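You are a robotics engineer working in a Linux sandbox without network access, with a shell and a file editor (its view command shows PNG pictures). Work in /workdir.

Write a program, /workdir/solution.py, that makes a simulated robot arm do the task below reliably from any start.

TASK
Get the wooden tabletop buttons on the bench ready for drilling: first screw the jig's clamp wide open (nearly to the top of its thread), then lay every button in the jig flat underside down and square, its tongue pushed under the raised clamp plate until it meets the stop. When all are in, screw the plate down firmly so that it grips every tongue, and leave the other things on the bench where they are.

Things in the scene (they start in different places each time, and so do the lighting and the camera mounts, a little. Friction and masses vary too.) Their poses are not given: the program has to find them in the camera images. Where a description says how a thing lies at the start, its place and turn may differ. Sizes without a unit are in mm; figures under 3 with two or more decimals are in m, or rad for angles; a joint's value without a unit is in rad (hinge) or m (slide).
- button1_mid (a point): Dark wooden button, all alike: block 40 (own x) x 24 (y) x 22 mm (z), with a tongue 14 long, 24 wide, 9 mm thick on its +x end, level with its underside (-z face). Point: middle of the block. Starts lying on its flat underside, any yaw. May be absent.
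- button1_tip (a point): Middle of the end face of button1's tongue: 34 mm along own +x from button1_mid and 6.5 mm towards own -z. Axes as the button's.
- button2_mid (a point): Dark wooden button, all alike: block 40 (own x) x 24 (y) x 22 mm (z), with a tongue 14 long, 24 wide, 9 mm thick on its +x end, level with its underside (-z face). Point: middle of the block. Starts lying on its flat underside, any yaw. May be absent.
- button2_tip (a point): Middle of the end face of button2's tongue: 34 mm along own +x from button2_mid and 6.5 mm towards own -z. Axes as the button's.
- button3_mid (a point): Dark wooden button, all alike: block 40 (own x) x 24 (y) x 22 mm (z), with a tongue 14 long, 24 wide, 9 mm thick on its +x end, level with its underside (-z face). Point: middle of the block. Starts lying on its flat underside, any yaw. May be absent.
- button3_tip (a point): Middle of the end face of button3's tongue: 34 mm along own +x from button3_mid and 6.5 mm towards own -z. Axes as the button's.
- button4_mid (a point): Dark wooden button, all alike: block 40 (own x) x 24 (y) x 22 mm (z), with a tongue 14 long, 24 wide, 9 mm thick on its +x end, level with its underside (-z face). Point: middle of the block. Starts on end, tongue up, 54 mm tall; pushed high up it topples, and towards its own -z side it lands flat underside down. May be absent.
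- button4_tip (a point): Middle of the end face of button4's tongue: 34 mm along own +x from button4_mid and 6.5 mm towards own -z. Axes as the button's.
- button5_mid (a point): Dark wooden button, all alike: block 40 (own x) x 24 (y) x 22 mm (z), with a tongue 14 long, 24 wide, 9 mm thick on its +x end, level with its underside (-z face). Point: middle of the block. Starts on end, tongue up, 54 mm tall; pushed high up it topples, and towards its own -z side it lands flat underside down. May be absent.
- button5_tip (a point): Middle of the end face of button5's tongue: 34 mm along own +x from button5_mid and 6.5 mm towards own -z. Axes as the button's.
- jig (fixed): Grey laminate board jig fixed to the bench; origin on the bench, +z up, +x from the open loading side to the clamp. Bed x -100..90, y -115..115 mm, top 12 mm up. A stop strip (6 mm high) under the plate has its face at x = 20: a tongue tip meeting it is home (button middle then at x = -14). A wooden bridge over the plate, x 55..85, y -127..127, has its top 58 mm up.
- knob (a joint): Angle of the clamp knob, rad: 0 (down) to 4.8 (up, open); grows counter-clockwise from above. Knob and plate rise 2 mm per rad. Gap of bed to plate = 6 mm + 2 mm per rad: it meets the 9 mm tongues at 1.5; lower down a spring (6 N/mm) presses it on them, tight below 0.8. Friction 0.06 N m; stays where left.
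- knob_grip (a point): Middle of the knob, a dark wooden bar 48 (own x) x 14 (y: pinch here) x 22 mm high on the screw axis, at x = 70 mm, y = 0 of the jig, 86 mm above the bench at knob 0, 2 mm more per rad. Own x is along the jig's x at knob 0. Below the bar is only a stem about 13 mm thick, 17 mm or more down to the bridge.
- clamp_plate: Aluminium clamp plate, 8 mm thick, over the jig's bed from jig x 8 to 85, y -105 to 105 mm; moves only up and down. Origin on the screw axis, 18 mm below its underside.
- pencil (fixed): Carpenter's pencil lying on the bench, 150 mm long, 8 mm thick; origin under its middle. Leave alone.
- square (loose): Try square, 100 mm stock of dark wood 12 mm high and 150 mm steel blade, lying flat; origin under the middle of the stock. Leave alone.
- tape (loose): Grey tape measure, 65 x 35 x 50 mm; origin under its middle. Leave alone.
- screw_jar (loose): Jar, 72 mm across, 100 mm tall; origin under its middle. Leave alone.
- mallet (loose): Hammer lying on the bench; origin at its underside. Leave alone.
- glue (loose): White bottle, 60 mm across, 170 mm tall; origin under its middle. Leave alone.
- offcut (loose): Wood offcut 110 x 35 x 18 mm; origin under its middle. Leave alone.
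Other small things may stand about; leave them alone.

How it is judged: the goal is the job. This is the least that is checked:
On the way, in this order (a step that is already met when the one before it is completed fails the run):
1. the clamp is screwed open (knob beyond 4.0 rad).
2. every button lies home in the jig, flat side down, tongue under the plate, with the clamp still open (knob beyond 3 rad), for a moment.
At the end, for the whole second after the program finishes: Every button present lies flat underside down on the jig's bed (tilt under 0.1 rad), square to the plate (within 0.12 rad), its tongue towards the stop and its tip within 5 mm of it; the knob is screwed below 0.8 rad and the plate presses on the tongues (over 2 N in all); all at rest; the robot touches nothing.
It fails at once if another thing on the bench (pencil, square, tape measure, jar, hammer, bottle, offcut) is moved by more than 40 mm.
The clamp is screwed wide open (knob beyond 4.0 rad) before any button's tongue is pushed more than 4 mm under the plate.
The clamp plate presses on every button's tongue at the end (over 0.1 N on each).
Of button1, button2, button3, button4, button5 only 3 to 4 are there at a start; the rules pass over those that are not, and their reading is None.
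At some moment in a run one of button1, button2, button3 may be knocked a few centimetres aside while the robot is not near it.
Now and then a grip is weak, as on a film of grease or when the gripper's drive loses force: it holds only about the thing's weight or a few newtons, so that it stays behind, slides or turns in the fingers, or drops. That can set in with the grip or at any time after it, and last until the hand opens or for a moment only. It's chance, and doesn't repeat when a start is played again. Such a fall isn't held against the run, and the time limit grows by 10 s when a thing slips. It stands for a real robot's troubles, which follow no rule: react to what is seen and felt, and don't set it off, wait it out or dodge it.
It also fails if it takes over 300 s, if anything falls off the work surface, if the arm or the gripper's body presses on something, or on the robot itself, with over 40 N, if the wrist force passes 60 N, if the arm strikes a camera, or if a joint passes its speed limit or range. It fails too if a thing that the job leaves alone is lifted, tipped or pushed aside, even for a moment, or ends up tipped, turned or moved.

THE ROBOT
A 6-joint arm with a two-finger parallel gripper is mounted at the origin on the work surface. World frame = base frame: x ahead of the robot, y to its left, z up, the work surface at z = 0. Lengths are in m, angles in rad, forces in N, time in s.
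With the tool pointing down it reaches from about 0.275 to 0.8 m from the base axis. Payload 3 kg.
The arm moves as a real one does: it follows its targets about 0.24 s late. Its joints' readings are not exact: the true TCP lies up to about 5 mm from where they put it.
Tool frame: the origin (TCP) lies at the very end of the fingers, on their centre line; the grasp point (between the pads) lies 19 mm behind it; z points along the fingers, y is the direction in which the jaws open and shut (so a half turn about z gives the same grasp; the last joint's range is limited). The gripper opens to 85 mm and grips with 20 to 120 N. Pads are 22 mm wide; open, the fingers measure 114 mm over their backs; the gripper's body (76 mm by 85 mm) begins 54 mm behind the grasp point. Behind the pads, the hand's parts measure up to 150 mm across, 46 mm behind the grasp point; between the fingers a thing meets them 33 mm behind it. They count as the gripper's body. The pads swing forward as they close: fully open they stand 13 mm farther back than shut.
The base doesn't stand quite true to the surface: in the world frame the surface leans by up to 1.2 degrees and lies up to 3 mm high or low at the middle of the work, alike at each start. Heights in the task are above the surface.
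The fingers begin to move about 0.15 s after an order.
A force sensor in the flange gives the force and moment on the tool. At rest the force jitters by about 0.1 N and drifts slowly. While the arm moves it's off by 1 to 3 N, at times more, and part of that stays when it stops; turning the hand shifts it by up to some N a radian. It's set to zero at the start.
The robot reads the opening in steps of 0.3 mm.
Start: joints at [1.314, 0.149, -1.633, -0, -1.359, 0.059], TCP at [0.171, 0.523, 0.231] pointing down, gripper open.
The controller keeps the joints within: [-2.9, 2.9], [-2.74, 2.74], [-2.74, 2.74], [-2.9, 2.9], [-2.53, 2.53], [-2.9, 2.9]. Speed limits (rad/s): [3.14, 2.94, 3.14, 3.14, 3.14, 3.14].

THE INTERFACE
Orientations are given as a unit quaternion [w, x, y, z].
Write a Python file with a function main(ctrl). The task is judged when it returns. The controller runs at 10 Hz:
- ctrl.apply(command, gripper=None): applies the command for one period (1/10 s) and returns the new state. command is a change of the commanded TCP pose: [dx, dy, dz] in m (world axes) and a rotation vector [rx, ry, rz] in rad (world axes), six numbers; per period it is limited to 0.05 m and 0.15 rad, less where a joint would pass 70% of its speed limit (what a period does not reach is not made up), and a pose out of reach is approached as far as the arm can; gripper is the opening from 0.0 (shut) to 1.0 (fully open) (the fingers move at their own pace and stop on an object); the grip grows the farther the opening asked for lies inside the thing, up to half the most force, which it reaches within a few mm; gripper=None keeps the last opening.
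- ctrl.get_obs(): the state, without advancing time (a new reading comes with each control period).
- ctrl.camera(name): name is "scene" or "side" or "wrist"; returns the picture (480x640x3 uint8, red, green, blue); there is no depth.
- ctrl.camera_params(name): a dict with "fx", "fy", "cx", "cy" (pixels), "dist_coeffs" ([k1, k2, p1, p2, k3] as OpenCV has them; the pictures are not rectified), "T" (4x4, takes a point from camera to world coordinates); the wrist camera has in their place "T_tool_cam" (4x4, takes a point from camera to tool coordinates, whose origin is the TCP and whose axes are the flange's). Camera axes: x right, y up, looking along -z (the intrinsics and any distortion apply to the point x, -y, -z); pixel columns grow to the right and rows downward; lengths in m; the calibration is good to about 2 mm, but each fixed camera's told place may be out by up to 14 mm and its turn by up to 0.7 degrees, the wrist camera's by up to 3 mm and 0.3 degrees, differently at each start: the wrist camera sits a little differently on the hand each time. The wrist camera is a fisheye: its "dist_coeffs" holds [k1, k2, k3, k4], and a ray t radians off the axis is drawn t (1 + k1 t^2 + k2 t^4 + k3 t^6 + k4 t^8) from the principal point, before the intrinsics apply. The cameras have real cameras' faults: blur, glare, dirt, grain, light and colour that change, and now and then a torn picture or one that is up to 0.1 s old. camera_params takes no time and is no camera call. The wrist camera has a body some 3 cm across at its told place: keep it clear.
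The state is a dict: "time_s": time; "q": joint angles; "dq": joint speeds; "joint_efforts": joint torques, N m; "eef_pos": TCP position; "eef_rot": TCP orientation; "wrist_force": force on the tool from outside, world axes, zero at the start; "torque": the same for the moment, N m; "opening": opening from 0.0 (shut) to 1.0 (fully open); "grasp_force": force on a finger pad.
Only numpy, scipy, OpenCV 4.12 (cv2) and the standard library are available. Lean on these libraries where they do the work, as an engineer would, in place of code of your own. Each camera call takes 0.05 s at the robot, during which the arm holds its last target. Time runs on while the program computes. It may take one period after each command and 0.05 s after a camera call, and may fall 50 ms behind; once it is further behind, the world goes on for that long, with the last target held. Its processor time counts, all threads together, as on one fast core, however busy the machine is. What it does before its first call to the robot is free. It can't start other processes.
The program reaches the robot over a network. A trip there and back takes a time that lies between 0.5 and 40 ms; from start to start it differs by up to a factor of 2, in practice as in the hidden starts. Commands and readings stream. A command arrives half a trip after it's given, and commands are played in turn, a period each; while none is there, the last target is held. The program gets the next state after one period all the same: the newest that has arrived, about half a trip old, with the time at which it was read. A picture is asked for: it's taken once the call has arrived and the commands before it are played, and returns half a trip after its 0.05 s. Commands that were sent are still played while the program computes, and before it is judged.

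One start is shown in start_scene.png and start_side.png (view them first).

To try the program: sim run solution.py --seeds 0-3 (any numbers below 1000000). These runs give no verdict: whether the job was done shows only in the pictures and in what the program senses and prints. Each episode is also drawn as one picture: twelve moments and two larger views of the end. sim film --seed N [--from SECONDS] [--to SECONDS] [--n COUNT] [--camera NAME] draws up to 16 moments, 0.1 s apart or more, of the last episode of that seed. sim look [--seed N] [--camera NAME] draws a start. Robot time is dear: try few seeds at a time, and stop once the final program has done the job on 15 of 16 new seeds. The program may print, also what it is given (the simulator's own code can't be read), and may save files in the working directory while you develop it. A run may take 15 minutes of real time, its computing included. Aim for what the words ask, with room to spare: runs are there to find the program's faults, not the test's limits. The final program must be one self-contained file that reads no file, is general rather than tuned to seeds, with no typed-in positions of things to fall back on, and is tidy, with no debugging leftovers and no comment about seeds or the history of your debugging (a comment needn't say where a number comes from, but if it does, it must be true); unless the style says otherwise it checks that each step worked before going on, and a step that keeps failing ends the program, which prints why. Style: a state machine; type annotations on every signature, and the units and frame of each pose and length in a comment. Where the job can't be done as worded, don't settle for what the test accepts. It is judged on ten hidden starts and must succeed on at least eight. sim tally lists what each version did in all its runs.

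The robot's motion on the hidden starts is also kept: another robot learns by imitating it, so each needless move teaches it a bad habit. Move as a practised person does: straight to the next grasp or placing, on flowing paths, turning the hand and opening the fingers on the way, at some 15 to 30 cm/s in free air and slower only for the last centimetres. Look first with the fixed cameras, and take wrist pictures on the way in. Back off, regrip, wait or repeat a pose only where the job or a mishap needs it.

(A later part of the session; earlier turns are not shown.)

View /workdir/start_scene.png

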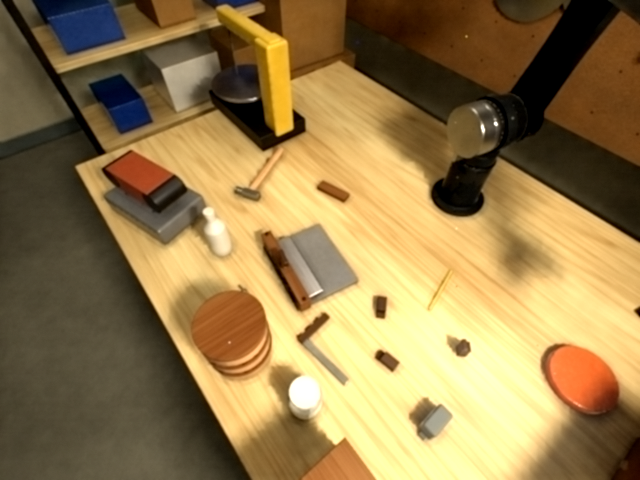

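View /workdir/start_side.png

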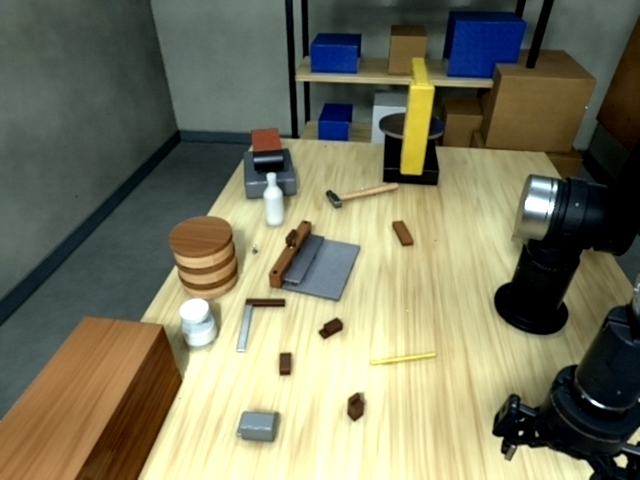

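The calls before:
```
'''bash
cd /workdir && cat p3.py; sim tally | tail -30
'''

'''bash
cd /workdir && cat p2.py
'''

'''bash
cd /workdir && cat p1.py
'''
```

```text
# ----------------------------------------------------------------------- arm

PERIOD = 0.1            # s
TRAVEL_SPEED = 0.27     # m/s in free air
LIFT_SPEED = 0.18       # m/s up from and down to a thing
TURN_SPEED = 1.35       # rad/s of the hand
WRIST_SPEED = 1.8       # rad/s of the last joint
WRIST_RANGE = 2.86      # rad each way, of the last joint
BUMP_FORCE = 36.0       # N
RAMP = np.array([1, 2, 2, 1]) / 6       # eases the start and the end of a stroke


class Failure(Exception):
    """The job cannot go on."""


class Mishap(Exception):
    """A step went wrong in a way that a fresh look can mend."""


def hand_pose(pose: Array, lean: float = 0.0) -> Array:
    return np.r_[pose, lean]


def hand_turn(hand: Array) -> Rotation:
    """Tool axes in the bench frame."""
    return Rotation.from_euler("ZYX", [hand[3], hand[4], np.pi])


def at_height(hand: Array, z: float) -> Array:
    return np.r_[hand[:2], z, hand[3:]]


class Arm:
    """Hand motion as eased strokes that may overlap, with watch kept on force and grip."""

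    def __init__(self, ctrl: Any) -> None:
        self.ctrl = ctrl
        self.obs = ctrl.get_obs()
        x, y, _ = self.obs["eef_pos"]
        joints = self.obs["q"]
        self.side_offset = x * np.sin(joints[0]) - y * np.cos(joints[0])    # m off the arm's plane
        self.target = np.array([0, 0, 0, joints[0] - joints[5], 0])         # hand pose as ordered
        self.target = self.pose()
        self.queue = np.zeros((0, 5))           # changes of the hand pose to come, one per period
        self.gap_order = FULL_GAP               # m
        self.held_width: float | None = None    # m, of what the jaws must keep hold of
        self.camera_offset = np.zeros(3)        # m, tool

    def tool(self) -> tuple[Rotation, Array]:
        """Measured tool axes and TCP (m) in the bench frame."""
        level = BENCH_TILT.inv()
        return (level * Rotation.from_quat(self.obs["eef_rot"], scalar_first=True),
                level.apply(self.obs["eef_pos"] - BENCH_ORIGIN))

    def pose(self) -> Array:
        turn, place = self.tool()
        yaw, lean, _ = turn.as_euler("ZYX")
        return np.r_[place, self.target[3] + wrap(yaw - self.target[3]), lean]

    def goal(self) -> Array:
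        return self.target + self.queue.sum(0)

    def gap(self) -> float:
        return self.obs["opening"] * FULL_GAP

    def force(self) -> Array:
        return np.array(self.obs["wrist_force"])

    def mid_yaw(self, place: Array) -> float:
        """The hand's yaw (rad) at `place` (m, bench) with the last joint in mid range."""
        return np.arctan2(place[1], place[0]) + self.side_offset / np.hypot(*place[:2])

    def within_wrist(self, hand: Array) -> Array:
        """The hand pose nearest to `hand` that the last joint's range allows."""
        middle, limit = self.mid_yaw(hand), WRIST_RANGE - 0.7 * abs(hand[4])
        return np.r_[hand[:3], middle + np.clip(wrap(hand[3] - middle), -limit, limit), hand[4]]

    def plan(self, goal: Array, speed: float) -> None:
        """Lay a stroke to `goal` at `speed` (m/s) over what is left of the earlier ones."""
        start = self.goal()
        change = goal - start
        wrist = self.mid_yaw(goal) - self.mid_yaw(start) - change[3]
        seconds = max(np.linalg.norm(change[:3]) / speed, abs(wrist) / WRIST_SPEED, PERIOD,
                      np.hypot(change[3], 1.6 * change[4]) / TURN_SPEED)
        seconds *= 1 + max(abs(start[4]), abs(goal[4])) / 2     # leaning works the wrist harder
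        count = int(np.ceil(seconds / PERIOD))
        stroke = np.outer(np.convolve(np.ones(count) / count, RAMP), change)
        self.queue = np.pad(self.queue, ((0, max(len(stroke) - len(self.queue), 0)), (0, 0)))
        self.queue[:len(stroke)] += stroke

    def step(self) -> None:
        """Play one period."""
        change, self.queue = self.queue[:1].sum(0), self.queue[1:]
        turn = hand_turn(self.target + change) * hand_turn(self.target).inv()
        command = BENCH_TILT.apply([change[:3], turn.as_rotvec()]).ravel()
        before = np.linalg.norm(self.force())
        self.obs = self.ctrl.apply(command, self.gap_order / FULL_GAP)
        self.target = self.target + change
        LOG.append(np.r_[self.obs['time_s'], self.target, self.pose(), self.force(), self.obs['torque'][2], self.gap(), self.obs['grasp_force']])  #DBG
        if before <= BUMP_FORCE < np.linalg.norm(self.force()):
            self.halt()
            raise Mishap("the hand met something")
        if self.grip_lost():
            self.queue = self.queue[:3] * np.array([[0.75], [0.5], [0.25]])[:len(self.queue)]
            raise Mishap("the grip slipped")

    def grip_lost(self) -> bool:
        """Whether the held thing has left the jaws or has turned and prised them apart."""
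        if self.held_width is None:
            return False
        excess = self.gap() - self.held_width
        return excess > 2.8 * MM or (excess < -0.7 * MM and self.obs["grasp_force"] < 1.0)

    def breathe(self) -> None:
        """Keep a stroke going during a long computation."""
        if len(self.queue):
            self.step()

    def play(self, overlap: int = 0) -> None:
        """Play the strokes but for the last `overlap` periods, which blend into the next."""
        while len(self.queue) > overlap:
            self.step()

    def move(self, goal: Array, speed: float, overlap: int = 0) -> None:
        self.plan(goal, speed)
        self.play(overlap)

    def halt(self) -> None:
        """Drop all strokes and call the target back to where the lagging arm is."""
        self.queue = np.tile((self.pose() - self.target) * [1, 1, 1, 0, 0], (2, 1)) * [[0.7], [0.3]]

    def settle(self, tolerance: float) -> None:
        """Let the arm catch up to within `tolerance` (m) of the end of its strokes."""
        self.play()
        for _ in range(9 if self.held_width is None else 5):
            if np.linalg.norm((self.pose() - self.target) * [1, 1, 1, 0.1, 0.1]) < tolerance:
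                return
            self.step()
        if self.held_width is None and np.linalg.norm(self.force()) < BUMP_FORCE / 2:
            self.make_up()

    def make_up(self) -> None:
        """Order again what the controller has dropped at a joint's speed or range limit."""
        turn, place = self.tool()
        shortfall = [self.target[:3] - place, (hand_turn(self.target) * turn.inv()).as_rotvec()]
        print('    MAKEUP', shortfall)  #DBG
        for share in (*RAMP, 0, 0, 0):
            self.obs = self.ctrl.apply(share * BENCH_TILT.apply(shortfall).ravel())

    def feel(self, goal: Array, speed: float, limit: float, overlap: int = 0) -> bool:
        """Like `move`, but stop and return True if more than `limit` (N) resists."""
        way = (goal - self.goal())[:3]
        way /= np.linalg.norm(way)
        start = self.force()
        self.plan(goal, speed)
        while len(self.queue) > overlap:
            self.step()
            if (start - self.force()) @ way > limit:
                self.halt()
                return True
        return False

    def move_warily(self, goal: Array, speed: float, overlap: int = 0) -> None:
        """Like `move`, where things are near but none should be in the way."""
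        if self.feel(goal, speed, 12.0, overlap):
            raise Mishap("something is in the way")

    def grip(self, width: float, squeeze: float) -> None:
        """Close the jaws `squeeze` (m) inside a thing `width` (m) wide, and check the hold."""
        self.gap_order = width - squeeze
        for count in range(12):
            before = self.gap()
            self.step()
            if count >= 2 and abs(self.gap() - before) < 0.5 * MM and self.gap() < width + MM:
                break
        print('    grip %.1f %.0f' % (self.gap() * 1e3, self.obs['grasp_force']))  #DBG
        if not -3 * MM < self.gap() - width < MM:
            raise Mishap(f"the jaws closed to {self.gap() / MM:.1f} mm, not {width / MM:.0f} mm")
        self.held_width = width

    def release(self, gap: float) -> None:
        """Open the jaws to `gap` (m), waiting only until they are nearly there."""
        self.held_width = None
        self.gap_order = min(gap, FULL_GAP)
        for _ in range(8):
            self.step()
            if self.gap() > self.gap_order - 5 * MM:
                break

    def look(self, camera: str) -> View:
        image, params = self.ctrl.camera(camera), self.ctrl.camera_params(camera)
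        if camera != "wrist":
            level = BENCH_TILT.inv()
            return View(image, params, level.as_matrix(), level.apply(-BENCH_ORIGIN))
        self.obs = self.ctrl.get_obs()
        turn, place = self.tool()
        return View(image, params, turn.as_matrix(), place + turn.apply(self.camera_offset),
                    self.gap())

    def calibrate_camera(self) -> None:
        self.camera_offset = wrist_camera_offset(self.ctrl.camera("wrist"),
                                                 self.ctrl.camera_params("wrist"))


# --------------------------------------------------------------------- grips

ROLL_LEAN = 0.6         # rad each way, to roll a button over one edge


@dataclass(frozen=True)
class Grip:
    turn: float                         # rad, the hand's yaw in the button frame
    width: float                        # m between the pads
    tips: tuple[float, float, float]    # m, button frame, of the fingers' ends
    lean: float = 0.0                   # rad when picking up; reversed when setting down
    play: float = 16 * MM               # m by which the jaws are wider as they come down

    @property
    def gap(self) -> float:
        return self.width + self.play

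    def hand(self, button: Array) -> Array:
        """Hand pose (m, rad, bench) on a button at the bench pose `button`."""
        hand = hand_pose(compose(button, [*self.tips, self.turn]), self.lean)
        pad_setback = 13 * MM * (self.width / FULL_GAP) ** 3
        hand[:3] += hand_turn(hand).apply([0, 0, pad_setback])
        return hand


def rolling_grips(side: int) -> list[Grip]:
    """Grips by the ends that roll a button to its left (+1) or right (-1)."""
    return [Grip(way * np.pi / 2, 54 * MM, (7 * MM, 0, 10 * MM), -way * side * ROLL_LEAN)
            for way in (1, -1)]


LOADING_GRIP = Grip(0.0, 24 * MM, (0, 0, 5 * MM))
# Grips for a button between its neighbours on the bed: at the middle, or at the back end.
NARROW_GRIPS = [Grip(0.0, 24 * MM, (x * MM, 0, 11 * MM), play=8 * MM) for x in (0, -16, -24)]
# Grips that take a button to the jig's open bed, if it can't be dealt with where it is.
STAGING_GRIPS = {
    Rest.FLAT: [Grip(way * np.pi / 2, 40 * MM, (0, 0, 12 * MM)) for way in (1, -1)],
    Rest.END: [Grip(0.0, 24 * MM, (0, 0, 22 * MM)),
               *[Grip(way * np.pi / 2, 22 * MM, (0, 0, 22 * MM)) for way in (1, -1)]],
    Rest.LEFT: rolling_grips(1),
    Rest.RIGHT: rolling_grips(-1),
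    Rest.BACK: rolling_grips(1) + rolling_grips(-1),
}
# The shut fingers behind the tongue of a button on end, and the push (m) that topples it.
TOPPLE_GRIP = Grip(0.0, 0.0, (-22 * MM, 0, 46 * MM), play=6 * MM)
TOPPLE_STROKE = 41 * MM
TOPPLED = (31 * MM, 0.0, 0.0, 0.0)      # where it lands (m, rad, its frame when on end)
# The nearly shut fingers against the back end of a flat button.
NUDGE_GRIP = Grip(0.0, 0.0, (-31 * MM, 0, 8 * MM), play=6 * MM)


def underside_points(solids: Sequence[Array], margin: float) -> Array:
    """Points (m, tool) on the hand's forward faces, widened by `margin` (m)."""
    faces = [plane_grid([low[0] - margin, high[0] + margin, low[1] - margin, high[1] + margin],
                        4 * MM, high[2]) for low, high in solids]
    return np.vstack([face.reshape(-1, 3) for face in faces])


versions 1-4: 17 runs
version 5, e2.py: 1 runs, on seeds 3; peak wrist force 19 N, highest fall 0 mm, largest shift of a thing to be left alone 0 mm
version 6, dbg.py: 1 runs, on seeds 1; peak wrist force 17 N, highest fall 0 mm, largest shift of a thing to be left alone 0 mm
version 7, dbg.py: 1 runs, on seeds 1; peak wrist force 49 N, highest fall 0 mm, largest shift of a thing to be left alone 0 mm
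version 8, dbg.py: 1 runs, on seeds 1; peak wrist force 61 N, highest fall 4 mm, largest shift of a thing to be left alone 0 mm
version 9, dbg.py: 3 runs, on seeds 0-1,6; peak wrist force 65 N, highest fall 4 mm, largest shift of a thing to be left alone 0 mm
version 10, dbg.py: 3 runs, on seeds 0-1,6; peak wrist force 25 N, highest fall 0 mm, largest shift of a thing to be left alone 0 mm
version 11, dbg.py: 3 runs, on seeds 0-1,6; peak wrist force 25 N, highest fall 4 mm, largest shift of a thing to be left alone 0 mm
version 12, dbg.py: 4 runs, on seeds 5-6,8,11; peak wrist force 44 N, highest fall 4 mm, largest shift of a thing to be left alone 0 mm
version 13, dbg.py: 4 runs, on seeds 4-5,9-10; peak wrist force 30 N, highest fall 4 mm, largest shift of a thing to be left alone 0 mm
version 14, i1.py: 2 runs, on seeds 2-3; peak wrist force 28 N, highest fall 52 mm, largest shift of a thing to be left alone 0 mm
version 15, i2.py: 1 runs, on seeds 7; peak wrist force 20 N, highest fall 4 mm, largest shift of a thing to be left alone 0 mm
version 16, i1.py: 2 runs, on seeds 2-3; peak wrist force 26 N, highest fall 53 mm, largest shift of a thing to be left alone 0 mm
The program as it stands hasn't run.
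```

```text
# ------------------------------------------------------------------- buttons

HEADINGS = np.linspace(-np.pi, np.pi, 60, endpoint=False)
PATCH_CELL = 1.25 * MM      # raster of a close-up, square to the line of sight
PATCH_SIZE = 60             # cells across a silhouette
PATCH_PLAY = 8              # cells a silhouette may shift each way


@dataclass
class Sighting:
    """How well one dark spot in one picture matches each rest and heading."""
    match: dict[Rest, Array]    # up to 1, per heading
    place: dict[Rest, Array]    # best origin per heading (m, bench)

    def quality(self) -> float:
        return max(match.max() for match in self.match.values())


@dataclass(eq=False)
class Button:
    rest: Rest
    pose: Array                 # m, rad, bench
    quality: float = 0.0        # of its match with the pictures, up to 1
    rough: bool = False         # placed by the first survey alone, like the clutter

    def resembles(self, other: Button) -> bool:
        return (self.rest is other.rest and self.distance(other.pose) < 20 * MM
                and abs(wrap(self.pose[3] - other.pose[3])) < 0.4)

    def on_bed(self) -> bool:
        return self.pose[2] > BED_TOP / 2

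    def distance(self, point: Array) -> float:
        """Level distance (m) from a point (m, bench)."""
        return float(np.linalg.norm(self.pose[:2] - point[:2]))


def lightness(view: View, raster: Array) -> Array:
    """The picture on a raster (m, bench) in one channel, in which red-brown is darkest."""
    red, green, _ = cv2.split(cv2.GaussianBlur(view.colours(raster), None, 0.7) + 6)
    return green * (green / red) ** 1.5


def dark_spots(view: View, area: Sequence[float]) -> Array:
    """Middles (m, bench) of button-sized dark spots in `area`, clearest first."""
    step = 3 * MM
    raster = plane_grid(area, step, 16 * MM)
    green = lightness(view, raster)
    ground = cv2.morphologyEx(cv2.blur(green, (5, 5)), cv2.MORPH_CLOSE, np.ones((23, 23)))
    dark = (0.9 - green / ground).clip(0)
    dark /= ndimage.maximum_filter(dark, 21).clip(0.3)
    blob = cv2.GaussianBlur(dark, None, 4.0) - cv2.GaussianBlur(dark, None, 8.0)
    peaks = (blob == ndimage.maximum_filter(blob, 9)) & (blob > 0.17)
    spots = raster[peaks][np.argsort(-blob[peaks])]
    return spots[~view.behind_hand(spots)]


def silhouette(cells: Array, size: int) -> Array:
    """Square picture (0..255) of a button whose corners lie at `cells` from its middle."""
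    fine = np.rint(4 * cells + 2 * size - 0.5).astype(np.int32)
    canvas = np.zeros((4 * size, 4 * size), np.uint8)
    for part in (fine[:8], fine[8:]):
        cv2.fillConvexPoly(canvas, cv2.convexHull(part), 255)
    return cv2.resize(cv2.resize(canvas, None, fx=0.5, fy=0.5), None, fx=0.5, fy=0.5)


def outflow(log_light: Array, seen: Array) -> Array:
    """A map whose sum over a shape is the length of its outline that is brighter outside."""
    slope = np.array(np.gradient(log_light)) * seen
    slope /= np.hypot(*slope) + 0.03
    return np.gradient(slope[0], axis=0) + np.gradient(slope[1], axis=1)


def sight(view: View, spot: Array, floor: float, rests: Sequence[Rest]) -> Sighting:
    """Correlate the button's silhouettes with the picture around `spot` (m, bench)."""
    ray = (spot - view.eye) / np.linalg.norm(spot - view.eye)
    across = np.linalg.svd(ray[None])[2][1:]
    span = PATCH_SIZE + 2 * PATCH_PLAY
    cells = np.dstack(np.meshgrid(*[np.arange(span) - (span - 1) / 2] * 2))
    raster = spot + PATCH_CELL * cells @ across
    green = lightness(view, raster)
    seen = ~view.behind_hand(raster.reshape(-1, 3)).reshape(green.shape)
    ground = np.percentile(green[seen], 65)
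    wood = np.percentile(green[np.linalg.norm(cells, axis=2) < 9], 70)
    dark = ((ground - green) * seen / max(ground - wood, 1.0)).clip(0.35, 0.9)
    flow = outflow(np.log(green + 0.15 * ground), seen)
    windows, flows = [sliding_window_view(np.float32(layer), (PATCH_SIZE, PATCH_SIZE))
                      .reshape(-1, PATCH_SIZE ** 2) for layer in (dark, flow)]
    play = np.arange(-PATCH_PLAY, PATCH_PLAY + 1)
    shifts = np.dstack(np.meshgrid(play, play)).reshape(-1, 2) * PATCH_CELL @ across
    rim = cv2.getStructuringElement(cv2.MORPH_ELLIPSE, (11, 11))
    pixel = np.linalg.norm(spot - view.eye) / view.matrix[0, 0] / PATCH_CELL
    sighting = Sighting({}, {})
    for rest in rests:
        model = BUTTON_CORNERS[rest]
        middle = 0.85 * model[:8].mean(0) + 0.15 * model[8:].mean(0)
        scale = (floor + middle[2] - view.eye[2]) / (spot[2] - view.eye[2])
        shapes, masks = [], []
        for heading in HEADINGS:
            rays = (model - middle) @ rot_z(heading).T + scale * (spot - view.eye)
            flat = rays @ across.T / (rays @ ray)[:, None] * ((spot - view.eye) @ ray)
            shape = silhouette(flat / PATCH_CELL, PATCH_SIZE)
            shapes.append(cv2.GaussianBlur(shape, (5, 5), 0.45 * pixel).ravel())
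            masks.append(cv2.dilate(shape, rim).ravel() > 127)
        shapes, masks = np.float32(shapes), np.float32(masks)
        length = np.hypot(*np.gradient(shapes.reshape(-1, *shape.shape), axis=(1, 2))).sum((1, 2))
        edge_match = flows @ shapes.T / length
        count = masks.sum(1)
        shapes -= masks * (shapes.sum(1) / count)[:, None]
        spread = windows ** 2 @ masks.T - (windows @ masks.T) ** 2 / count
        area_match = windows @ shapes.T / np.sqrt(spread.clip(1.0) * (shapes ** 2).sum(1))
        match = (area_match + edge_match) / 2
        sighting.match[rest] = match.max(0)
        rays = spot + shifts[match.argmax(0)] - view.eye
        sighting.place[rest] = (view.eye + rays * (floor + middle[2] - view.eye[2]) / rays[:, 2:]
                                - [rot_z(heading) @ middle for heading in HEADINGS])
    return sighting


def identify(sightings: Sequence[Sighting], bias: Button | None = None,
             trust: bool = False) -> Button:
    """The rest and heading that suit the clear sightings best, placed as in the first one.

    Near ties go to the rest and heading of `bias`; wider ones too if there is `trust` in it.
    """
    rests = list(sightings[0].match)
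    top = max(each.quality() for each in sightings)
    matches = np.array([[each.match[rest] for each in sightings if each.quality() > top - 0.15]
                        for rest in rests])
    misfit = np.log(1.0 - matches).mean(1)
    misfit[[rest not in UPRIGHT for rest in rests]] += 0.04
    if bias is not None:
        misfit[rests.index(bias.rest), abs(wrap(HEADINGS - bias.pose[3])) < 0.7] -= (
            (0.4 if trust else 0.08) / matches.shape[1])
    which, turn = np.unravel_index(misfit.argmin(), misfit.shape)
    best = np.sort(matches[which, :, turn])[-2:]
    return Button(rests[which], np.r_[sightings[0].place[rests[which]][turn], HEADINGS[turn]],
                  float(best.mean() - 0.05 * (len(best) == 1)))


def floor_under(point: Array, jig: Array) -> float:
    """Height (m) of the bed or the bench under a point (m, bench)."""
    return BED_TOP if inside(to_local(jig, point)[:2], [BED[:, :2]]) else 0.0


def open_spots(view: View, area: Sequence[float], jig: Array, known: Sequence[Button]) -> Array:
    """The dark spots (m, bench) within reach that are neither the clamp nor a known button."""
    spots = dark_spots(view, area)
    local = to_local(jig, spots)
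    keep = ~rays_hit(local, to_local(jig, view.eye) - local, CLAMP_BULK)
    keep &= abs(np.hypot(*spots.T[:2]) - np.mean(REACH)) < np.ptp(REACH) / 2
    for button in known:
        keep &= ~inside(to_local(button.pose, spots), BUTTON[button.rest], 8 * MM)
    return spots[keep]


def nearest_spot(spots: Array, point: Array, radius: float) -> Array | None:
    """The spot nearest to `point` (m, bench), if within `radius` (m)."""
    distances = np.linalg.norm((spots - point[:3])[:, :2], axis=1)
    return spots[distances.argmin()] if (distances < radius).any() else None


def find_buttons(views: Sequence[View], jig: Array, known: Sequence[Button], decoys: Array,
                 rests: Sequence[Rest], most: int, breathe: Callable[[], None]) -> list[Button]:
    """Read the `most` clearest dark spots of each view as buttons; best match first.

    Spots at `known` buttons and at `decoys` (m, bench) are passed over.
    `breathe` is called between pieces of work, so that the arm can go on moving.
    """
    spots = []
    for view in views:
        spots.append(open_spots(view, WORK_AREA, jig, known))
        breathe()
    buttons, tried = [], set()
    fresh = [[spot for spot in each if nearest_spot(decoys, spot, 18 * MM) is None]
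             for each in spots]
    for lead in [spot for each in fresh for spot in each[:most]]:
        if tuple(lead) in tried:
            continue
        sightings = []
        for view, each in zip(views, spots):
            spot = nearest_spot(each, lead, 32 * MM)
            if spot is not None:
                tried.add(tuple(spot))
                sightings.append(sight(view, spot, floor_under(lead, jig), rests))
                breathe()
        buttons.append(identify(sorted(sightings, key=lambda each: -each.quality())))
    distinct = []
    for button in sorted(buttons, key=lambda each: -each.quality):
        if all(other.distance(button.pose) > 23 * MM for other in [*known, *distinct]):
            distinct.append(button)
    return distinct


def find_again(views: Sequence[View], jig: Array, known: Sequence[Button], rests: Sequence[Rest],
               expected: Button, trust: bool) -> Button | None:
    """The button that the first view shows nearest to the `expected` one, if there is any."""
    near = to_bench(expected.pose, [5 * MM, 0, 16 * MM])
    area = np.repeat(near[:2], 2) + 0.13 * np.array([-1, 1, -1, 1])
    leads, *others = [open_spots(view, area, jig, known) for view in views]
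    leads = sorted(leads, key=lambda spot: np.linalg.norm(spot - near))[:3]
    for lead in [*leads, near]:     # glare can hide the spot and yet leave the outline
        spots = [lead, *[nearest_spot(each, lead, 25 * MM) for each in others]]
        button = identify([sight(view, spot, floor_under(lead, jig), rests)
                           for view, spot in zip(views, spots) if spot is not None],
                          expected, trust)
        if button.quality > (0.55 if button.resembles(expected) else 0.66):
            return button
    return None


def scan_bed(view: View, jig: Array) -> list[Array]:
    """Poses (m, rad, jig frame) of the buttons on the bed, all read as lying flat.

    Brown patches are explained one button at a time, so buttons may touch each other
    and the plate or the hand may hide parts of them.
    """
    half, play = 46, 22         # 1 mm cells: half a silhouette's picture, and its search range
    reach = half + play
    level = BED_TOP + 22 * MM   # m, of the blocks' tops
    raster = plane_grid([-0.125, 0.006, -0.135, 0.135], MM, level)
    eye = to_local(jig, view.eye)

    def cast(points: Array, z: float) -> Array:
        """Points (m, jig) carried along their lines of sight to height `z` (m)."""
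        return eye + (points - eye) * (z - eye[2]) / (points - eye)[..., 2:]

    def trial(heading: float) -> tuple[float, float, tuple[int, int], Array]:
        """Best score at a heading near the current patch, with its shift and corners (cells)."""
        middle = raster[row, column]
        model = to_bench(np.r_[middle[:2], BED_TOP, heading], BUTTON_CORNERS[Rest.FLAT])
        cells = (cast(model, level) - middle)[:, :2] / MM
        shape = np.float32(silhouette(cells, 2 * half + 1) / 255)
        _, score, _, shift = cv2.minMaxLoc(cv2.matchTemplate(evidence, shape, cv2.TM_CCORR))
        return score - 200 * min(abs(heading), 1.0) ** 2, heading, shift, cells

    seen = ~view.behind_hand(to_bench(jig, raster.reshape(-1, 3))).reshape(raster.shape[:2])
    over_bed = seen & inside(cast(raster, BED_TOP)[..., :2], [BED[:, :2]], -4 * MM)
    if over_bed.sum() < 1000:
        return []
    logs = np.log(cv2.GaussianBlur(view.colours(to_bench(jig, raster)), None, 0.8) + 6)
    hue = logs[..., 0] - logs[..., 1]
    bare = over_bed & (hue < np.percentile(hue[over_bed], 45) + 0.05)
    plane = np.dstack([raster[..., :2], np.ones(seen.shape)])       # for the light's slope
    logs -= plane @ np.linalg.lstsq(plane[bare][::5], logs[bare][::5], rcond=None)[0]
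    redder, darker = logs[..., 0] - logs[..., 1], -logs[..., 1]
    brown = ((redder - 0.01) / (0.06 + 0.06 * darker.clip(0))).clip(0, 1)
    brown *= np.where(over_bed, 1.0, ((darker + 0.05) / 0.2).clip(0, 1))    # the bench is reddish too
    vote = np.maximum(2 * brown, 1.5 * darker.clip(0, 0.4)) - 1     # shade may be a button's side
    area = np.pad(np.float32(vote * seen), reach)
    edges = np.pad(np.float32(8 * outflow(-darker - 3 * redder, seen)), reach)
    poses = []
    for _ in range(MOST_BUTTONS):
        _, peak, _, (column, row) = cv2.minMaxLoc(
            cv2.blur(area, (19, 17))[reach:-reach, reach:-reach], np.uint8(over_bed))
        if peak < 0.22:
            break
        window = np.s_[row:row + 2 * reach + 1, column:column + 2 * reach + 1]
        evidence = area[window] + edges[window]
        rough = max(map(trial, HEADINGS[::2]))[1]
        score, heading, shift, cells = max(map(trial, rough + np.linspace(-0.12, 0.12, 9)))
        cells = np.int32(np.rint(cells + shift + half))
        covered = np.zeros(evidence.shape, np.uint8)
        for part, label in ((cells[:8], 1), (cells[8:], 1), (cells[1:8:2], 2)):
            cv2.fillConvexPoly(covered, cv2.convexHull(part.copy()), label)
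        area[window][covered == 1] = 0.0        # another button may be hidden behind this one
        area[window][covered == 2] = -1.0       # but none can share its top
        pose = np.r_[raster[row, column, :2] + (np.array(shift) - play) * MM, BED_TOP, heading]
        if score > 350 and edges[window][covered > 0].sum() > 100 and -0.1 < pose[0] < 0:
            fitted, _ = fit_outline(view, BUTTON[Rest.FLAT][:1], compose(jig, pose),
                                    [MM, MM, 0, 0.06], 2 * MM)
            poses.append(np.r_[pose[:3], (heading + fitted[3] - jig[3]) / 2])
        print('    s%d' % edges[window][covered > 0].sum(), '%.0f %.0f %.2f' % tuple(poses[-1][[0, 1, 3]] * [1e3, 1e3, 1]) if poses and poses[-1][1] == pose[1] else None)  #DBG
    return poses


# ------------------------------------------------------------------- clutter

def unlike_bench(view: View) -> Array:
    """Mask of the pixels that are much darker than the wood around, or of another hue."""
    smooth = cv2.GaussianBlur(view.image, None, 1.0)
    logs = np.log(smooth + 6)
    small = cv2.resize(logs, None, fx=0.125, fy=0.125)
    wood = np.median(np.log(view.colours(plane_grid(WORK_AREA, 20 * MM, 0.0)) + 6), axis=(0, 1))
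    for _ in range(3):      # follow the wood's colour through the uneven light
        change = small - wood
        bare = np.float32((np.ptp(change, axis=2) < 0.15) & (abs(change[..., 1]) < 0.4))[..., None]
        wood = wood + (cv2.GaussianBlur(change * bare, None, 3.5)
                       / (cv2.GaussianBlur(bare, None, 3.5)[..., None] + 0.02))
    red, green, blue = cv2.split(logs - cv2.resize(wood, smooth.shape[1::-1]))
    limit = 0.13 + 0.2 * (-green).clip(0)       # shade shifts the hue as well
    odd = (green < -0.9) | (green - blue > 1.5 * limit) | (abs(red - green) > limit)
    odd |= (blue - red > 0.12) | (smooth.min(2) > 243)      # glare may hide anything
    return cv2.morphologyEx(odd.astype(np.uint8), cv2.MORPH_CLOSE, np.ones((7, 7)))


def round_tops(views: Sequence[View], breathe: Callable[[], None]) -> list[tuple[Array, float]]:
    """Middle (m, bench) and radius (m) of the level rims of tall round things.

    Such things may be of glass or of the bench's own wood, so only their edges tell.
    """
    step = 5 * MM
    raster = plane_grid(np.add(WORK_AREA, [0, 0.1, 0, 0]), step, 0.0)
    heights, radii = np.arange(80, 200, 10) * MM, np.arange(28, 100, 4) * MM
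    size = [fft.next_fast_len(n) for n in raster.shape[:2]]
    offsets = step * np.add.outer(*[unit * n * fft.fftfreq(n) for unit, n in zip((1j, 1), size)])
    rings = np.exp(-((abs(offsets) - radii[:, None, None]) / (0.6 * step)) ** 2)
    rings = fft.fft2(np.complex64(rings / rings.sum((1, 2), keepdims=True)
                                  * np.exp(-2j * np.angle(offsets))))
    scores, sizes = [], []
    for height in heights:
        per_view = []
        for view in views:
            down, across = np.gradient(np.log(view.colours(raster + [0, 0, height]) + 10), axis=(0, 1))
            doubled = ((across + 1j * down) ** 2).mean(2)       # edge direction, either polarity
            doubled = np.complex64(doubled / (abs(doubled) + 0.04 ** 2))
            per_view.append([cv2.dilate(layer.copy(), None)
                             for layer in fft.ifft2(fft.fft2(doubled, size) * rings).real])
        agreed = (np.min(per_view, axis=0) + np.mean(per_view, axis=0)) / 2
        scores.append(agreed.max(0))
        sizes.append(radii[agreed.argmax(0)])
        breathe()
    scores = np.array(scores)[:, :raster.shape[0], :raster.shape[1]]
    best = cv2.GaussianBlur(scores.max(0), None, 0.6)
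    tops = []
    for row, column in np.argwhere((best == ndimage.maximum_filter(best, 15)) & (best > 0.585)):
        level = scores[:, row, column].argmax()
        tops.append((raster[row, column] + [0, 0, heights[level]], sizes[level][row, column]))
    return tops


class Clutter:
    """Height map of the things to leave alone: where no view sees through to bare bench."""
    STEP = 4 * MM

    def __init__(self, views: Sequence[View], jig: Array, buttons: Sequence[Button],
                 breathe: Callable[[], None]) -> None:
        raster = plane_grid(WORK_AREA, self.STEP, 6 * MM)
        masks = [cv2.dilate(unlike_bench(view), np.ones((3, 3))) for view in views]
        breathe()
        filled = ~inside(to_local(jig, raster), [BED, *CLAMP_BULK], 20 * MM)
        for button in buttons:
            filled &= ~inside(to_local(button.pose, raster), BUTTON[button.rest], 22 * MM)
        self.corner = raster[0, 0, :2].copy()       # m, bench
        self.heights = np.zeros(filled.shape)       # m above the bench
        for level in range(17):
            if level % 6 == 0:
                breathe()
            points = raster[filled] + [0, 0, 10 * MM * level]
            filled[filled] = np.all([ndimage.map_coordinates(
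                mask, view.project(points).T[::-1], order=0, cval=1)
                for view, mask in zip(views, masks)], axis=0)
            self.heights[filled] = 10 * MM * (level + 1)
        broad = ndimage.grey_opening(ndimage.grey_closing(self.heights, 3), 6)
        self.heights = np.where(broad > 25 * MM, broad + 10 * MM,
                                self.heights.clip(0, 20 * MM))      # thin things are low
        for middle, radius in round_tops(views, breathe):
            within = np.linalg.norm((raster - middle)[..., :2], axis=2) < radius + 6 * MM
            self.heights[within] = middle[2] + radius / 2       # the rim may not be the highest

    def height(self, points: Array) -> Array:
        """Top (m) of the clutter at points (m, bench)."""
        cells = (points[:, :2] - self.corner) / self.STEP
        return ndimage.map_coordinates(self.heights, cells.T[::-1], order=0)
```

```text
"""Load the tabletop buttons into the drilling jig and clamp them.

Units are m, rad, N and s unless a comment says otherwise.  Frames:
  bench   the world frame levelled to the work surface, which is its z = 0
  jig     origin on the bench, +x from the loading side to the clamp
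  button  origin on the support under the block's middle, z up, x its heading
  tool    origin at the TCP, z along the fingers, y along the jaws' travel
A thing's pose is [x, y, z, yaw] and the hand's [x, y, z, yaw, lean], both in the
bench frame.  The hand's yaw is the heading of tool x (the camera's side), and a
positive lean tips the wrist towards that heading.
"""
from __future__ import annotations

import itertools
from collections import Counter
from collections.abc import Callable, Sequence
from dataclasses import dataclass, replace
from enum import Enum, auto
from typing import Any

import cv2
import numpy as np
from numpy.lib.stride_tricks import sliding_window_view
from scipy import fft, ndimage
from scipy.optimize import least_squares
from scipy.spatial.transform import Rotation

cv2.setNumThreads(1)
Array = np.ndarray
MM = 0.001


# ------------------------------------------------------------------ geometry

def box(x0: float, x1: float, y0: float, y1: float, z0: float, z1: float) -> Array:
    """Low and high corner (m) of a box given in mm, in its owner's frame."""
    return np.sort([[x0, y0, z0], [x1, y1, z1]], axis=0) * MM


def rot_z(angle: float) -> Array:
    c, s = np.cos(angle), np.sin(angle)
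    return np.array([[c, -s, 0.0], [s, c, 0.0], [0.0, 0.0, 1.0]])


def wrap(angle: float, period: float = 2 * np.pi) -> float:
    return (angle + period / 2) % period - period / 2


def to_bench(pose: Array, points: Array | Sequence[float]) -> Array:
    """Points (m) from the frame of the thing at `pose` to the bench frame."""
    return np.asarray(points) @ rot_z(pose[3]).T + pose[:3]


def to_local(pose: Array, points: Array) -> Array:
    """Points (m) from the bench frame to the frame of the thing at `pose`."""
    return (points - pose[:3]) @ rot_z(pose[3])


def compose(pose: Array, local: Array | Sequence[float]) -> Array:
    """Bench pose of `local`, a pose (m, rad) in the frame of the thing at `pose`."""
    return np.r_[to_bench(pose, local[:3]), pose[3] + local[3]]


def relative(pose: Array, other: Array) -> Array:
    """The bench pose `other` in the frame of the thing at `pose` (m, rad)."""
    return np.r_[to_local(pose, other[:3]), wrap(other[3] - pose[3])]


def plane_grid(area: Sequence[float], step: float, z: float) -> Array:
    """Level raster of points over area = (x0, x1, y0, y1), rows along y (m)."""
    x, y = np.meshgrid(np.arange(area[0], area[1] + step / 2, step),
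                       np.arange(area[2], area[3] + step / 2, step))
    return np.stack([x, y, np.full_like(x, z)], axis=-1)


def corners(solid: Array) -> Array:
    return np.array(list(itertools.product(*solid.T)))


def inside(points: Array, solids: Sequence[Array], margin: float = 0.0) -> Array:
    """Which points lie within `margin` (m) of a box, all in one frame."""
    return np.any([((points > low - margin) & (points < high + margin)).all(-1)
                   for low, high in solids], axis=0)


def rays_hit(starts: Array, directions: Array, solids: Sequence[Array]) -> Array:
    """Which rays pass through the inside of a box, all in one frame."""
    hit = np.zeros(len(starts), bool)
    starts, inverse = starts.T.copy(), 1 / (directions.T.copy() + 1e-12)
    for low, high in solids:
        a, b = (low[:, None] + 1e-5 - starts) * inverse, (high[:, None] - 1e-5 - starts) * inverse
        hit |= np.minimum(a, b).max(0).clip(0) < np.maximum(a, b).min(0)
    return hit


# -------------------------------------------------------------------- models

# The bench frame in the world frame (rad, m), from touching the surface with the arm.
BENCH_TILT = Rotation.from_rotvec([-0.0061, 0.0022, 0.0])
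BENCH_ORIGIN = np.array([0.0, 0.0, 0.00255])
WORK_AREA = (0.15, 0.85, -0.55, 0.55)   # m, bench: x0, x1, y0, y1 of what is searched
REACH = (0.275, 0.79)                   # m from the base axis, tool pointing down

# Jig frame, m.
BED = box(-100, 90, -115, 115, 0, 12)
BRIDGE = [box(55, 85, -127, 127, 42, 58),
          box(55, 85, 111, 127, 0, 42), box(55, 85, -127, -111, 0, 42)]
CLAMP_BULK = [box(8, 85, -105, 105, 0, 36), box(55, 85, -127, 127, 0, 60),
              box(44, 96, -26, 26, 58, 108)]        # all the room of plate, bridge and knob
BED_TOP = 12 * MM
HOME_X = -14 * MM           # middle of a button whose tongue meets the stop
KNOB_X = 70 * MM
KNOB_Z = 86 * MM            # middle of the bar at knob angle 0
SCREW_LEAD = 2 * MM         # rise per rad
KNOB_BAR = box(-23, 23, -6, 6, -9.5, 9.5)    # knob frame, less its rounded edges

FULL_GAP = 85 * MM
BODY = box(-38, 38, -43, 43, -135, -73)             # the gripper's, tool frame
CAMERA_BODY = box(55, 89, -31, 3, -161, -127)
BODY_AS_SEEN = box(-38, 38, -43, 43, -135, -104)    # the part of it that blocks the wrist camera
# The open pads' inner faces as far as the wrist camera sees them, tool frame.
OPEN_PADS = [box(-10, 12, side * 42.9, side * 43.0, -36, -14) for side in (-1, 1)]


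class Rest(Enum):
    """The face a button rests on."""
    FLAT = auto()       # underside down, heading along the tongue
    END = auto()        # tongue up, heading where the underside faces
    BACK = auto()       # underside up
    LEFT = auto()       # on a side, underside facing left of the tongue
    RIGHT = auto()      # on a side, underside facing right of the tongue


UPRIGHT = (Rest.FLAT, Rest.END)     # the rests that need no mishap

# Block and tongue, button frame.
BUTTON = {
    Rest.FLAT: [box(-20, 20, -12, 12, 0, 22), box(20, 34, -12, 12, 0, 9)],
    Rest.END: [box(-11, 11, -12, 12, 0, 40), box(2, 11, -12, 12, 40, 54)],
    Rest.BACK: [box(-20, 20, -12, 12, 0, 22), box(20, 34, -12, 12, 13, 22)],
    Rest.LEFT: [box(-20, 20, -11, 11, 0, 24), box(20, 34, 2, 11, 0, 24)],
    Rest.RIGHT: [box(-20, 20, -11, 11, 0, 24), box(20, 34, -11, -2, 0, 24)],
}
BUTTON_CORNERS = {rest: np.vstack([corners(solid) for solid in BUTTON[rest]]) for rest in Rest}
FEWEST_BUTTONS, MOST_BUTTONS = 3, 4


def jig_solids(knob: float) -> list[Array]:
    """Bed, bridge and plate (m, jig frame) at a knob angle (rad)."""
    return [BED, *BRIDGE, box(8, 85, -105, 105, 18, 26) + [0, 0, SCREW_LEAD * knob]]


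def knob_pose(jig: Array, knob: float) -> Array:
    """Bench pose (m, rad) of the middle of the knob's bar."""
    return compose(jig, [KNOB_X, 0.0, KNOB_Z + SCREW_LEAD * knob, knob])


def finger_solids(gap: float) -> list[Array]:
    """Pads, fingers and linkage (m, tool frame) with the jaws `gap` (m) apart."""
    half = gap / 2 / MM
    solids = []
    for side in (-1, 1):
        solids += [box(-11, 11, side * half, side * (half + 8), -12, 0),
                   box(-11, 11, side * half, side * (half + 15), -42, -12),
                   box(-18, 18, side * half, side * (half + 30), -60, -42),
                   box(-19, 19, side * half, side * (62 + 0.3 * half), -110, -60)]
    return solids


# ------------------------------------------------------------------- cameras

class View:
    """A picture with its camera's pose: `eye` (m) and `axes` (OpenCV's), bench frame."""

    def __init__(self, image: Array, params: dict[str, Any], turn: Array, origin: Array,
                 gap: float | None = None) -> None:
        """`turn` and `origin` (m) place the camera's parent frame in the bench frame.

        The parent is the world or, if the jaws' `gap` (m) is given, the tool.
        """
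        self.matrix = np.array([[params["fx"], 0, params["cx"]],
                                [0, params["fy"], params["cy"]], [0, 0, 1.0]])
        self.distortion = np.asarray(params["dist_coeffs"], float)
        self.turn, self.origin, self.on_wrist = turn, origin, gap is not None
        self.hand = [] if gap is None else [BODY_AS_SEEN, *finger_solids(gap)]
        mount = np.asarray(params["T" if gap is None else "T_tool_cam"])
        self.axes = turn @ mount[:3, :3] * [1, -1, -1]
        self.eye = turn @ mount[:3, 3] + origin
        if gap is None and self.distortion.any():
            image = cv2.undistort(image, self.matrix, self.distortion)
        self.image = image.astype(np.float32)

    def project(self, points: Array) -> Array:
        """Pixels of points (m, bench)."""
        rays = (points.reshape(-1, 3) - self.eye) @ self.axes
        flat = rays[:, :2] / rays[:, 2:].clip(1e-3)
        if self.on_wrist:
            pixels = cv2.fisheye.distortPoints(flat[None], self.matrix, self.distortion)
        else:
            pixels = flat * np.diag(self.matrix)[:2] + self.matrix[:2, 2]
        return pixels.reshape(*points.shape[:-1], 2)

    def sample(self, pixels: Array) -> Array:
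        return cv2.remap(self.image, pixels.astype(np.float32), None, cv2.INTER_LINEAR,
                         borderMode=cv2.BORDER_REPLICATE)

    def colours(self, raster: Array) -> Array:
        """The picture redrawn on a raster of points (m, bench)."""
        return self.sample(self.project(raster))

    def behind_hand(self, points: Array) -> Array:
        """Which points (m, bench) the hand hides from the wrist camera."""
        return rays_hit((points - self.origin) @ self.turn, (self.eye - points) @ self.turn,
                        self.hand)


# ----------------------------------------------------------- outline fitting

def outline(view: View, solids: Sequence[Array], pose: Array, step: float,
            one_colour: bool) -> tuple[Array, Array]:
    """Points `step` (m) apart on a model's visible outline, and its tangents (own frame)."""
    eye = to_local(pose, view.eye)
    points, tangents = [], []
    for solid in solids:
        facing = np.array([eye < solid[0], eye > solid[1]])
        for axis, i, j in itertools.product(range(3), range(2), range(2)):
            a, b = (axis + 1) % 3, (axis + 2) % 3
            count = int((solid[1, axis] - solid[0, axis]) / step)
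            if count and facing[i, a] != facing[j, b]:
                edge = np.empty((count, 3))
                edge[:, axis] = np.linspace(*solid[:, axis], 2 * count + 1)[1::2]
                edge[:, a], edge[:, b] = solid[i, a], solid[j, b]
                points.append(edge)
                tangents.append(np.tile(np.eye(3)[axis], (count, 1)))
    points, tangents = np.vstack(points), np.vstack(tangents)
    unseen = rays_hit(points, eye - points, solids) | view.behind_hand(to_bench(pose, points))
    if one_colour:
        unseen |= rays_hit(points, points - eye, solids)
    return points[~unseen], tangents[~unseen]


def edge_profiles(view: View, pose: Array, points: Array, tangents: Array,
                  offsets: Array) -> tuple[Array, Array]:
    """Edge strength (0..1) at `offsets` (px) across an outline, and d(offset)/d(pose)."""
    small = 1e-4
    pixels = view.project(to_bench(pose, points))
    along = view.project(to_bench(pose, points + small * tangents)) - pixels
    normals = along[:, ::-1] * [1, -1] / np.linalg.norm(along, axis=1, keepdims=True)
    jacobian = np.stack([((view.project(to_bench(pose + change, points)) - pixels)
                          * normals).sum(1) / small for change in small * np.eye(4)], axis=1)
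    sides = [view.sample(pixels[:, None] + (offsets + shift)[:, None] * normals[:, None])
             for shift in (-0.8, 0.8)]
    jump = (sides[1] - sides[0]) / (sides[0].mean(1, keepdims=True) + 15)
    shade = jump.mean(2, keepdims=True)     # counts for less than hue, as shadows change it
    strength = np.linalg.norm(2.0 * (jump - shade) + 0.5 * shade, axis=2)
    return strength / (strength + 0.15), jacobian


def fit_outline(view: View, solids: Sequence[Array], pose: Array, doubt: Sequence[float],
                step: float, one_colour: bool = True) -> tuple[Array, float]:
    """Fit a model to a picture's edges, searching `doubt` (m, m, m, rad) around `pose`.

    Returns the bench pose and the mean edge strength along the outline.
    """
    doubt = np.maximum(doubt, 1e-6)
    support = 0.0
    for radius in (30.0, 2.5, 1.5, 1.5):    # px: one exhaustive search, then refinements
        points, tangents = outline(view, solids, pose, step, one_colour)
        if len(points) < 8:
            return pose, 0.0
        offsets = np.linspace(-radius, radius, 121 if radius > 3 else 21)
        strength, jacobian = edge_profiles(view, pose, points, tangents, offsets)
        jacobian *= doubt
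        if radius > 3:
            counts = np.minimum(np.abs(jacobian).max(0) / 1.3, 13).astype(int)
            trials = np.array(list(itertools.product(
                *[np.arange(-n, n + 1) / max(n, 1) for n in counts])), np.float32)
            cells = (trials @ (2 * jacobian.T).astype(np.float32) + 60.5).astype(np.int32)
            cells = cells.clip(0, 120) + 121 * np.arange(len(points), dtype=np.int32)
            change = trials[strength.take(cells).sum(1).argmax()]
        else:
            found, weight = offsets[strength.argmax(1)], strength.max(1)
            rows = np.vstack([jacobian * weight[:, None], 0.3 * np.eye(4)])
            wanted = np.r_[found * weight, np.zeros(4)]
            change = least_squares(lambda x: rows @ x - wanted, np.zeros(4), lambda x: rows.copy(),
                                   loss="soft_l1", f_scale=0.15, max_nfev=10).x
            support = float(strength[:, len(offsets) // 2].mean())
        pose = pose + change * doubt
    return pose, support


def wrist_camera_offset(image: Array, params: dict[str, Any]) -> Array:
    """The wrist camera's true place less its told one (m, tool), from the open pads."""
    view = View(image, params, np.eye(3), np.zeros(3), FULL_GAP)
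    view.hand = []
    pose, support = fit_outline(view, OPEN_PADS, np.zeros(4), [6 * MM, 6 * MM, 3 * MM, 0], MM)
    return -pose[:3] if support > 0.4 else np.zeros(3)


# -------------------------------------------------------------- jig and knob

def find_jig(views: Sequence[View]) -> tuple[list[Array], float]:
    """Search for a grey bed beside a red-brown bridge, then check it by its edges.

    Returns the jig's bench pose (m, rad) as each view has it, and the mean edge strength.
    """
    step = 9 * MM

    def tint(z: float, first: int, second: int) -> Array:
        total = np.float32(0)
        for view in views:
            logs = np.log(view.colours(plane_grid(WORK_AREA, step, z)) + 8)
            ratio = logs[..., first] - logs[..., second]
            ratio -= np.median(ratio)
            total = total + (ratio / max(np.percentile(ratio, 96), np.float32(0.1))).clip(0, 1)
        return total.astype(np.float32)

    def contrast(image: Array, core: Array, surround: Array) -> Array:
        ring = surround & ~core
        return cv2.filter2D(image, -1, (core / core.sum() - ring / ring.sum()).astype(np.float32))

    grey, brown = tint(BED_TOP, 2, 0), tint(55 * MM, 0, 1)
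    window = plane_grid([-0.18, 0.18, -0.18, 0.18], step, 0.0)
    yaws = np.arange(-np.pi, np.pi, 0.1)
    scores = []
    for yaw in yaws:
        x, y, _ = np.moveaxis(window @ rot_z(yaw) / MM, -1, 0)      # mm, jig frame
        scores.append(contrast(grey, (abs(x + 35) < 65) & (abs(y) < 115),
                               (abs(x + 45) < 75) & (abs(y) < 135))
                      + 0.5 * contrast(brown, (abs(x - 70) < 15) & (abs(y) < 127),
                                       (abs(x - 70) < 40) & (abs(y) < 150)))
    scores = np.array(scores)
    peaks = scores == ndimage.maximum_filter(scores, 9, mode="wrap")
    fits = []
    for turn, row, column in np.argwhere(peaks)[np.argsort(-scores[peaks])[:6]]:
        guess = np.r_[plane_grid(WORK_AREA, step, 0.0)[row, column], yaws[turn]]
        poses, supports = zip(*[fit_jig(view, guess, np.pi / 2, [25 * MM, 25 * MM, 0, 0.1])
                                for view in views])
        fits.append((list(poses), float(np.mean(supports))))
        if fits[-1][1] > 0.52:
            break
    return max(fits, key=lambda fit: fit[1])


def fit_jig(view: View, jig: Array, knob: float, doubt: Sequence[float]) -> tuple[Array, float]:
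    return fit_outline(view, jig_solids(knob), jig, doubt, 6 * MM, one_colour=False)


def read_knob(views: Sequence[View], jig: Array, expected: float) -> tuple[float, float]:
    """The knob's angle (rad) within a quarter turn of `expected`, and its mean edge strength."""
    def support(angle: float) -> float:
        pose, total = knob_pose(jig, angle), 0.0
        for view in views:
            points, tangents = outline(view, [KNOB_BAR], pose, 2 * MM, True)
            level = tangents[:, 2] == 0
            if level.any():
                strength, _ = edge_profiles(view, pose, points[level], tangents[level],
                                            np.linspace(-0.7, 0.7, 3))
                total += strength.max(1).mean() / len(views)
        return total

    rough = max(expected + np.linspace(-np.pi / 2, np.pi / 2, 28), key=support)
    angle = max(rough + np.linspace(-0.08, 0.08, 5), key=support)
    return angle, support(angle)
```

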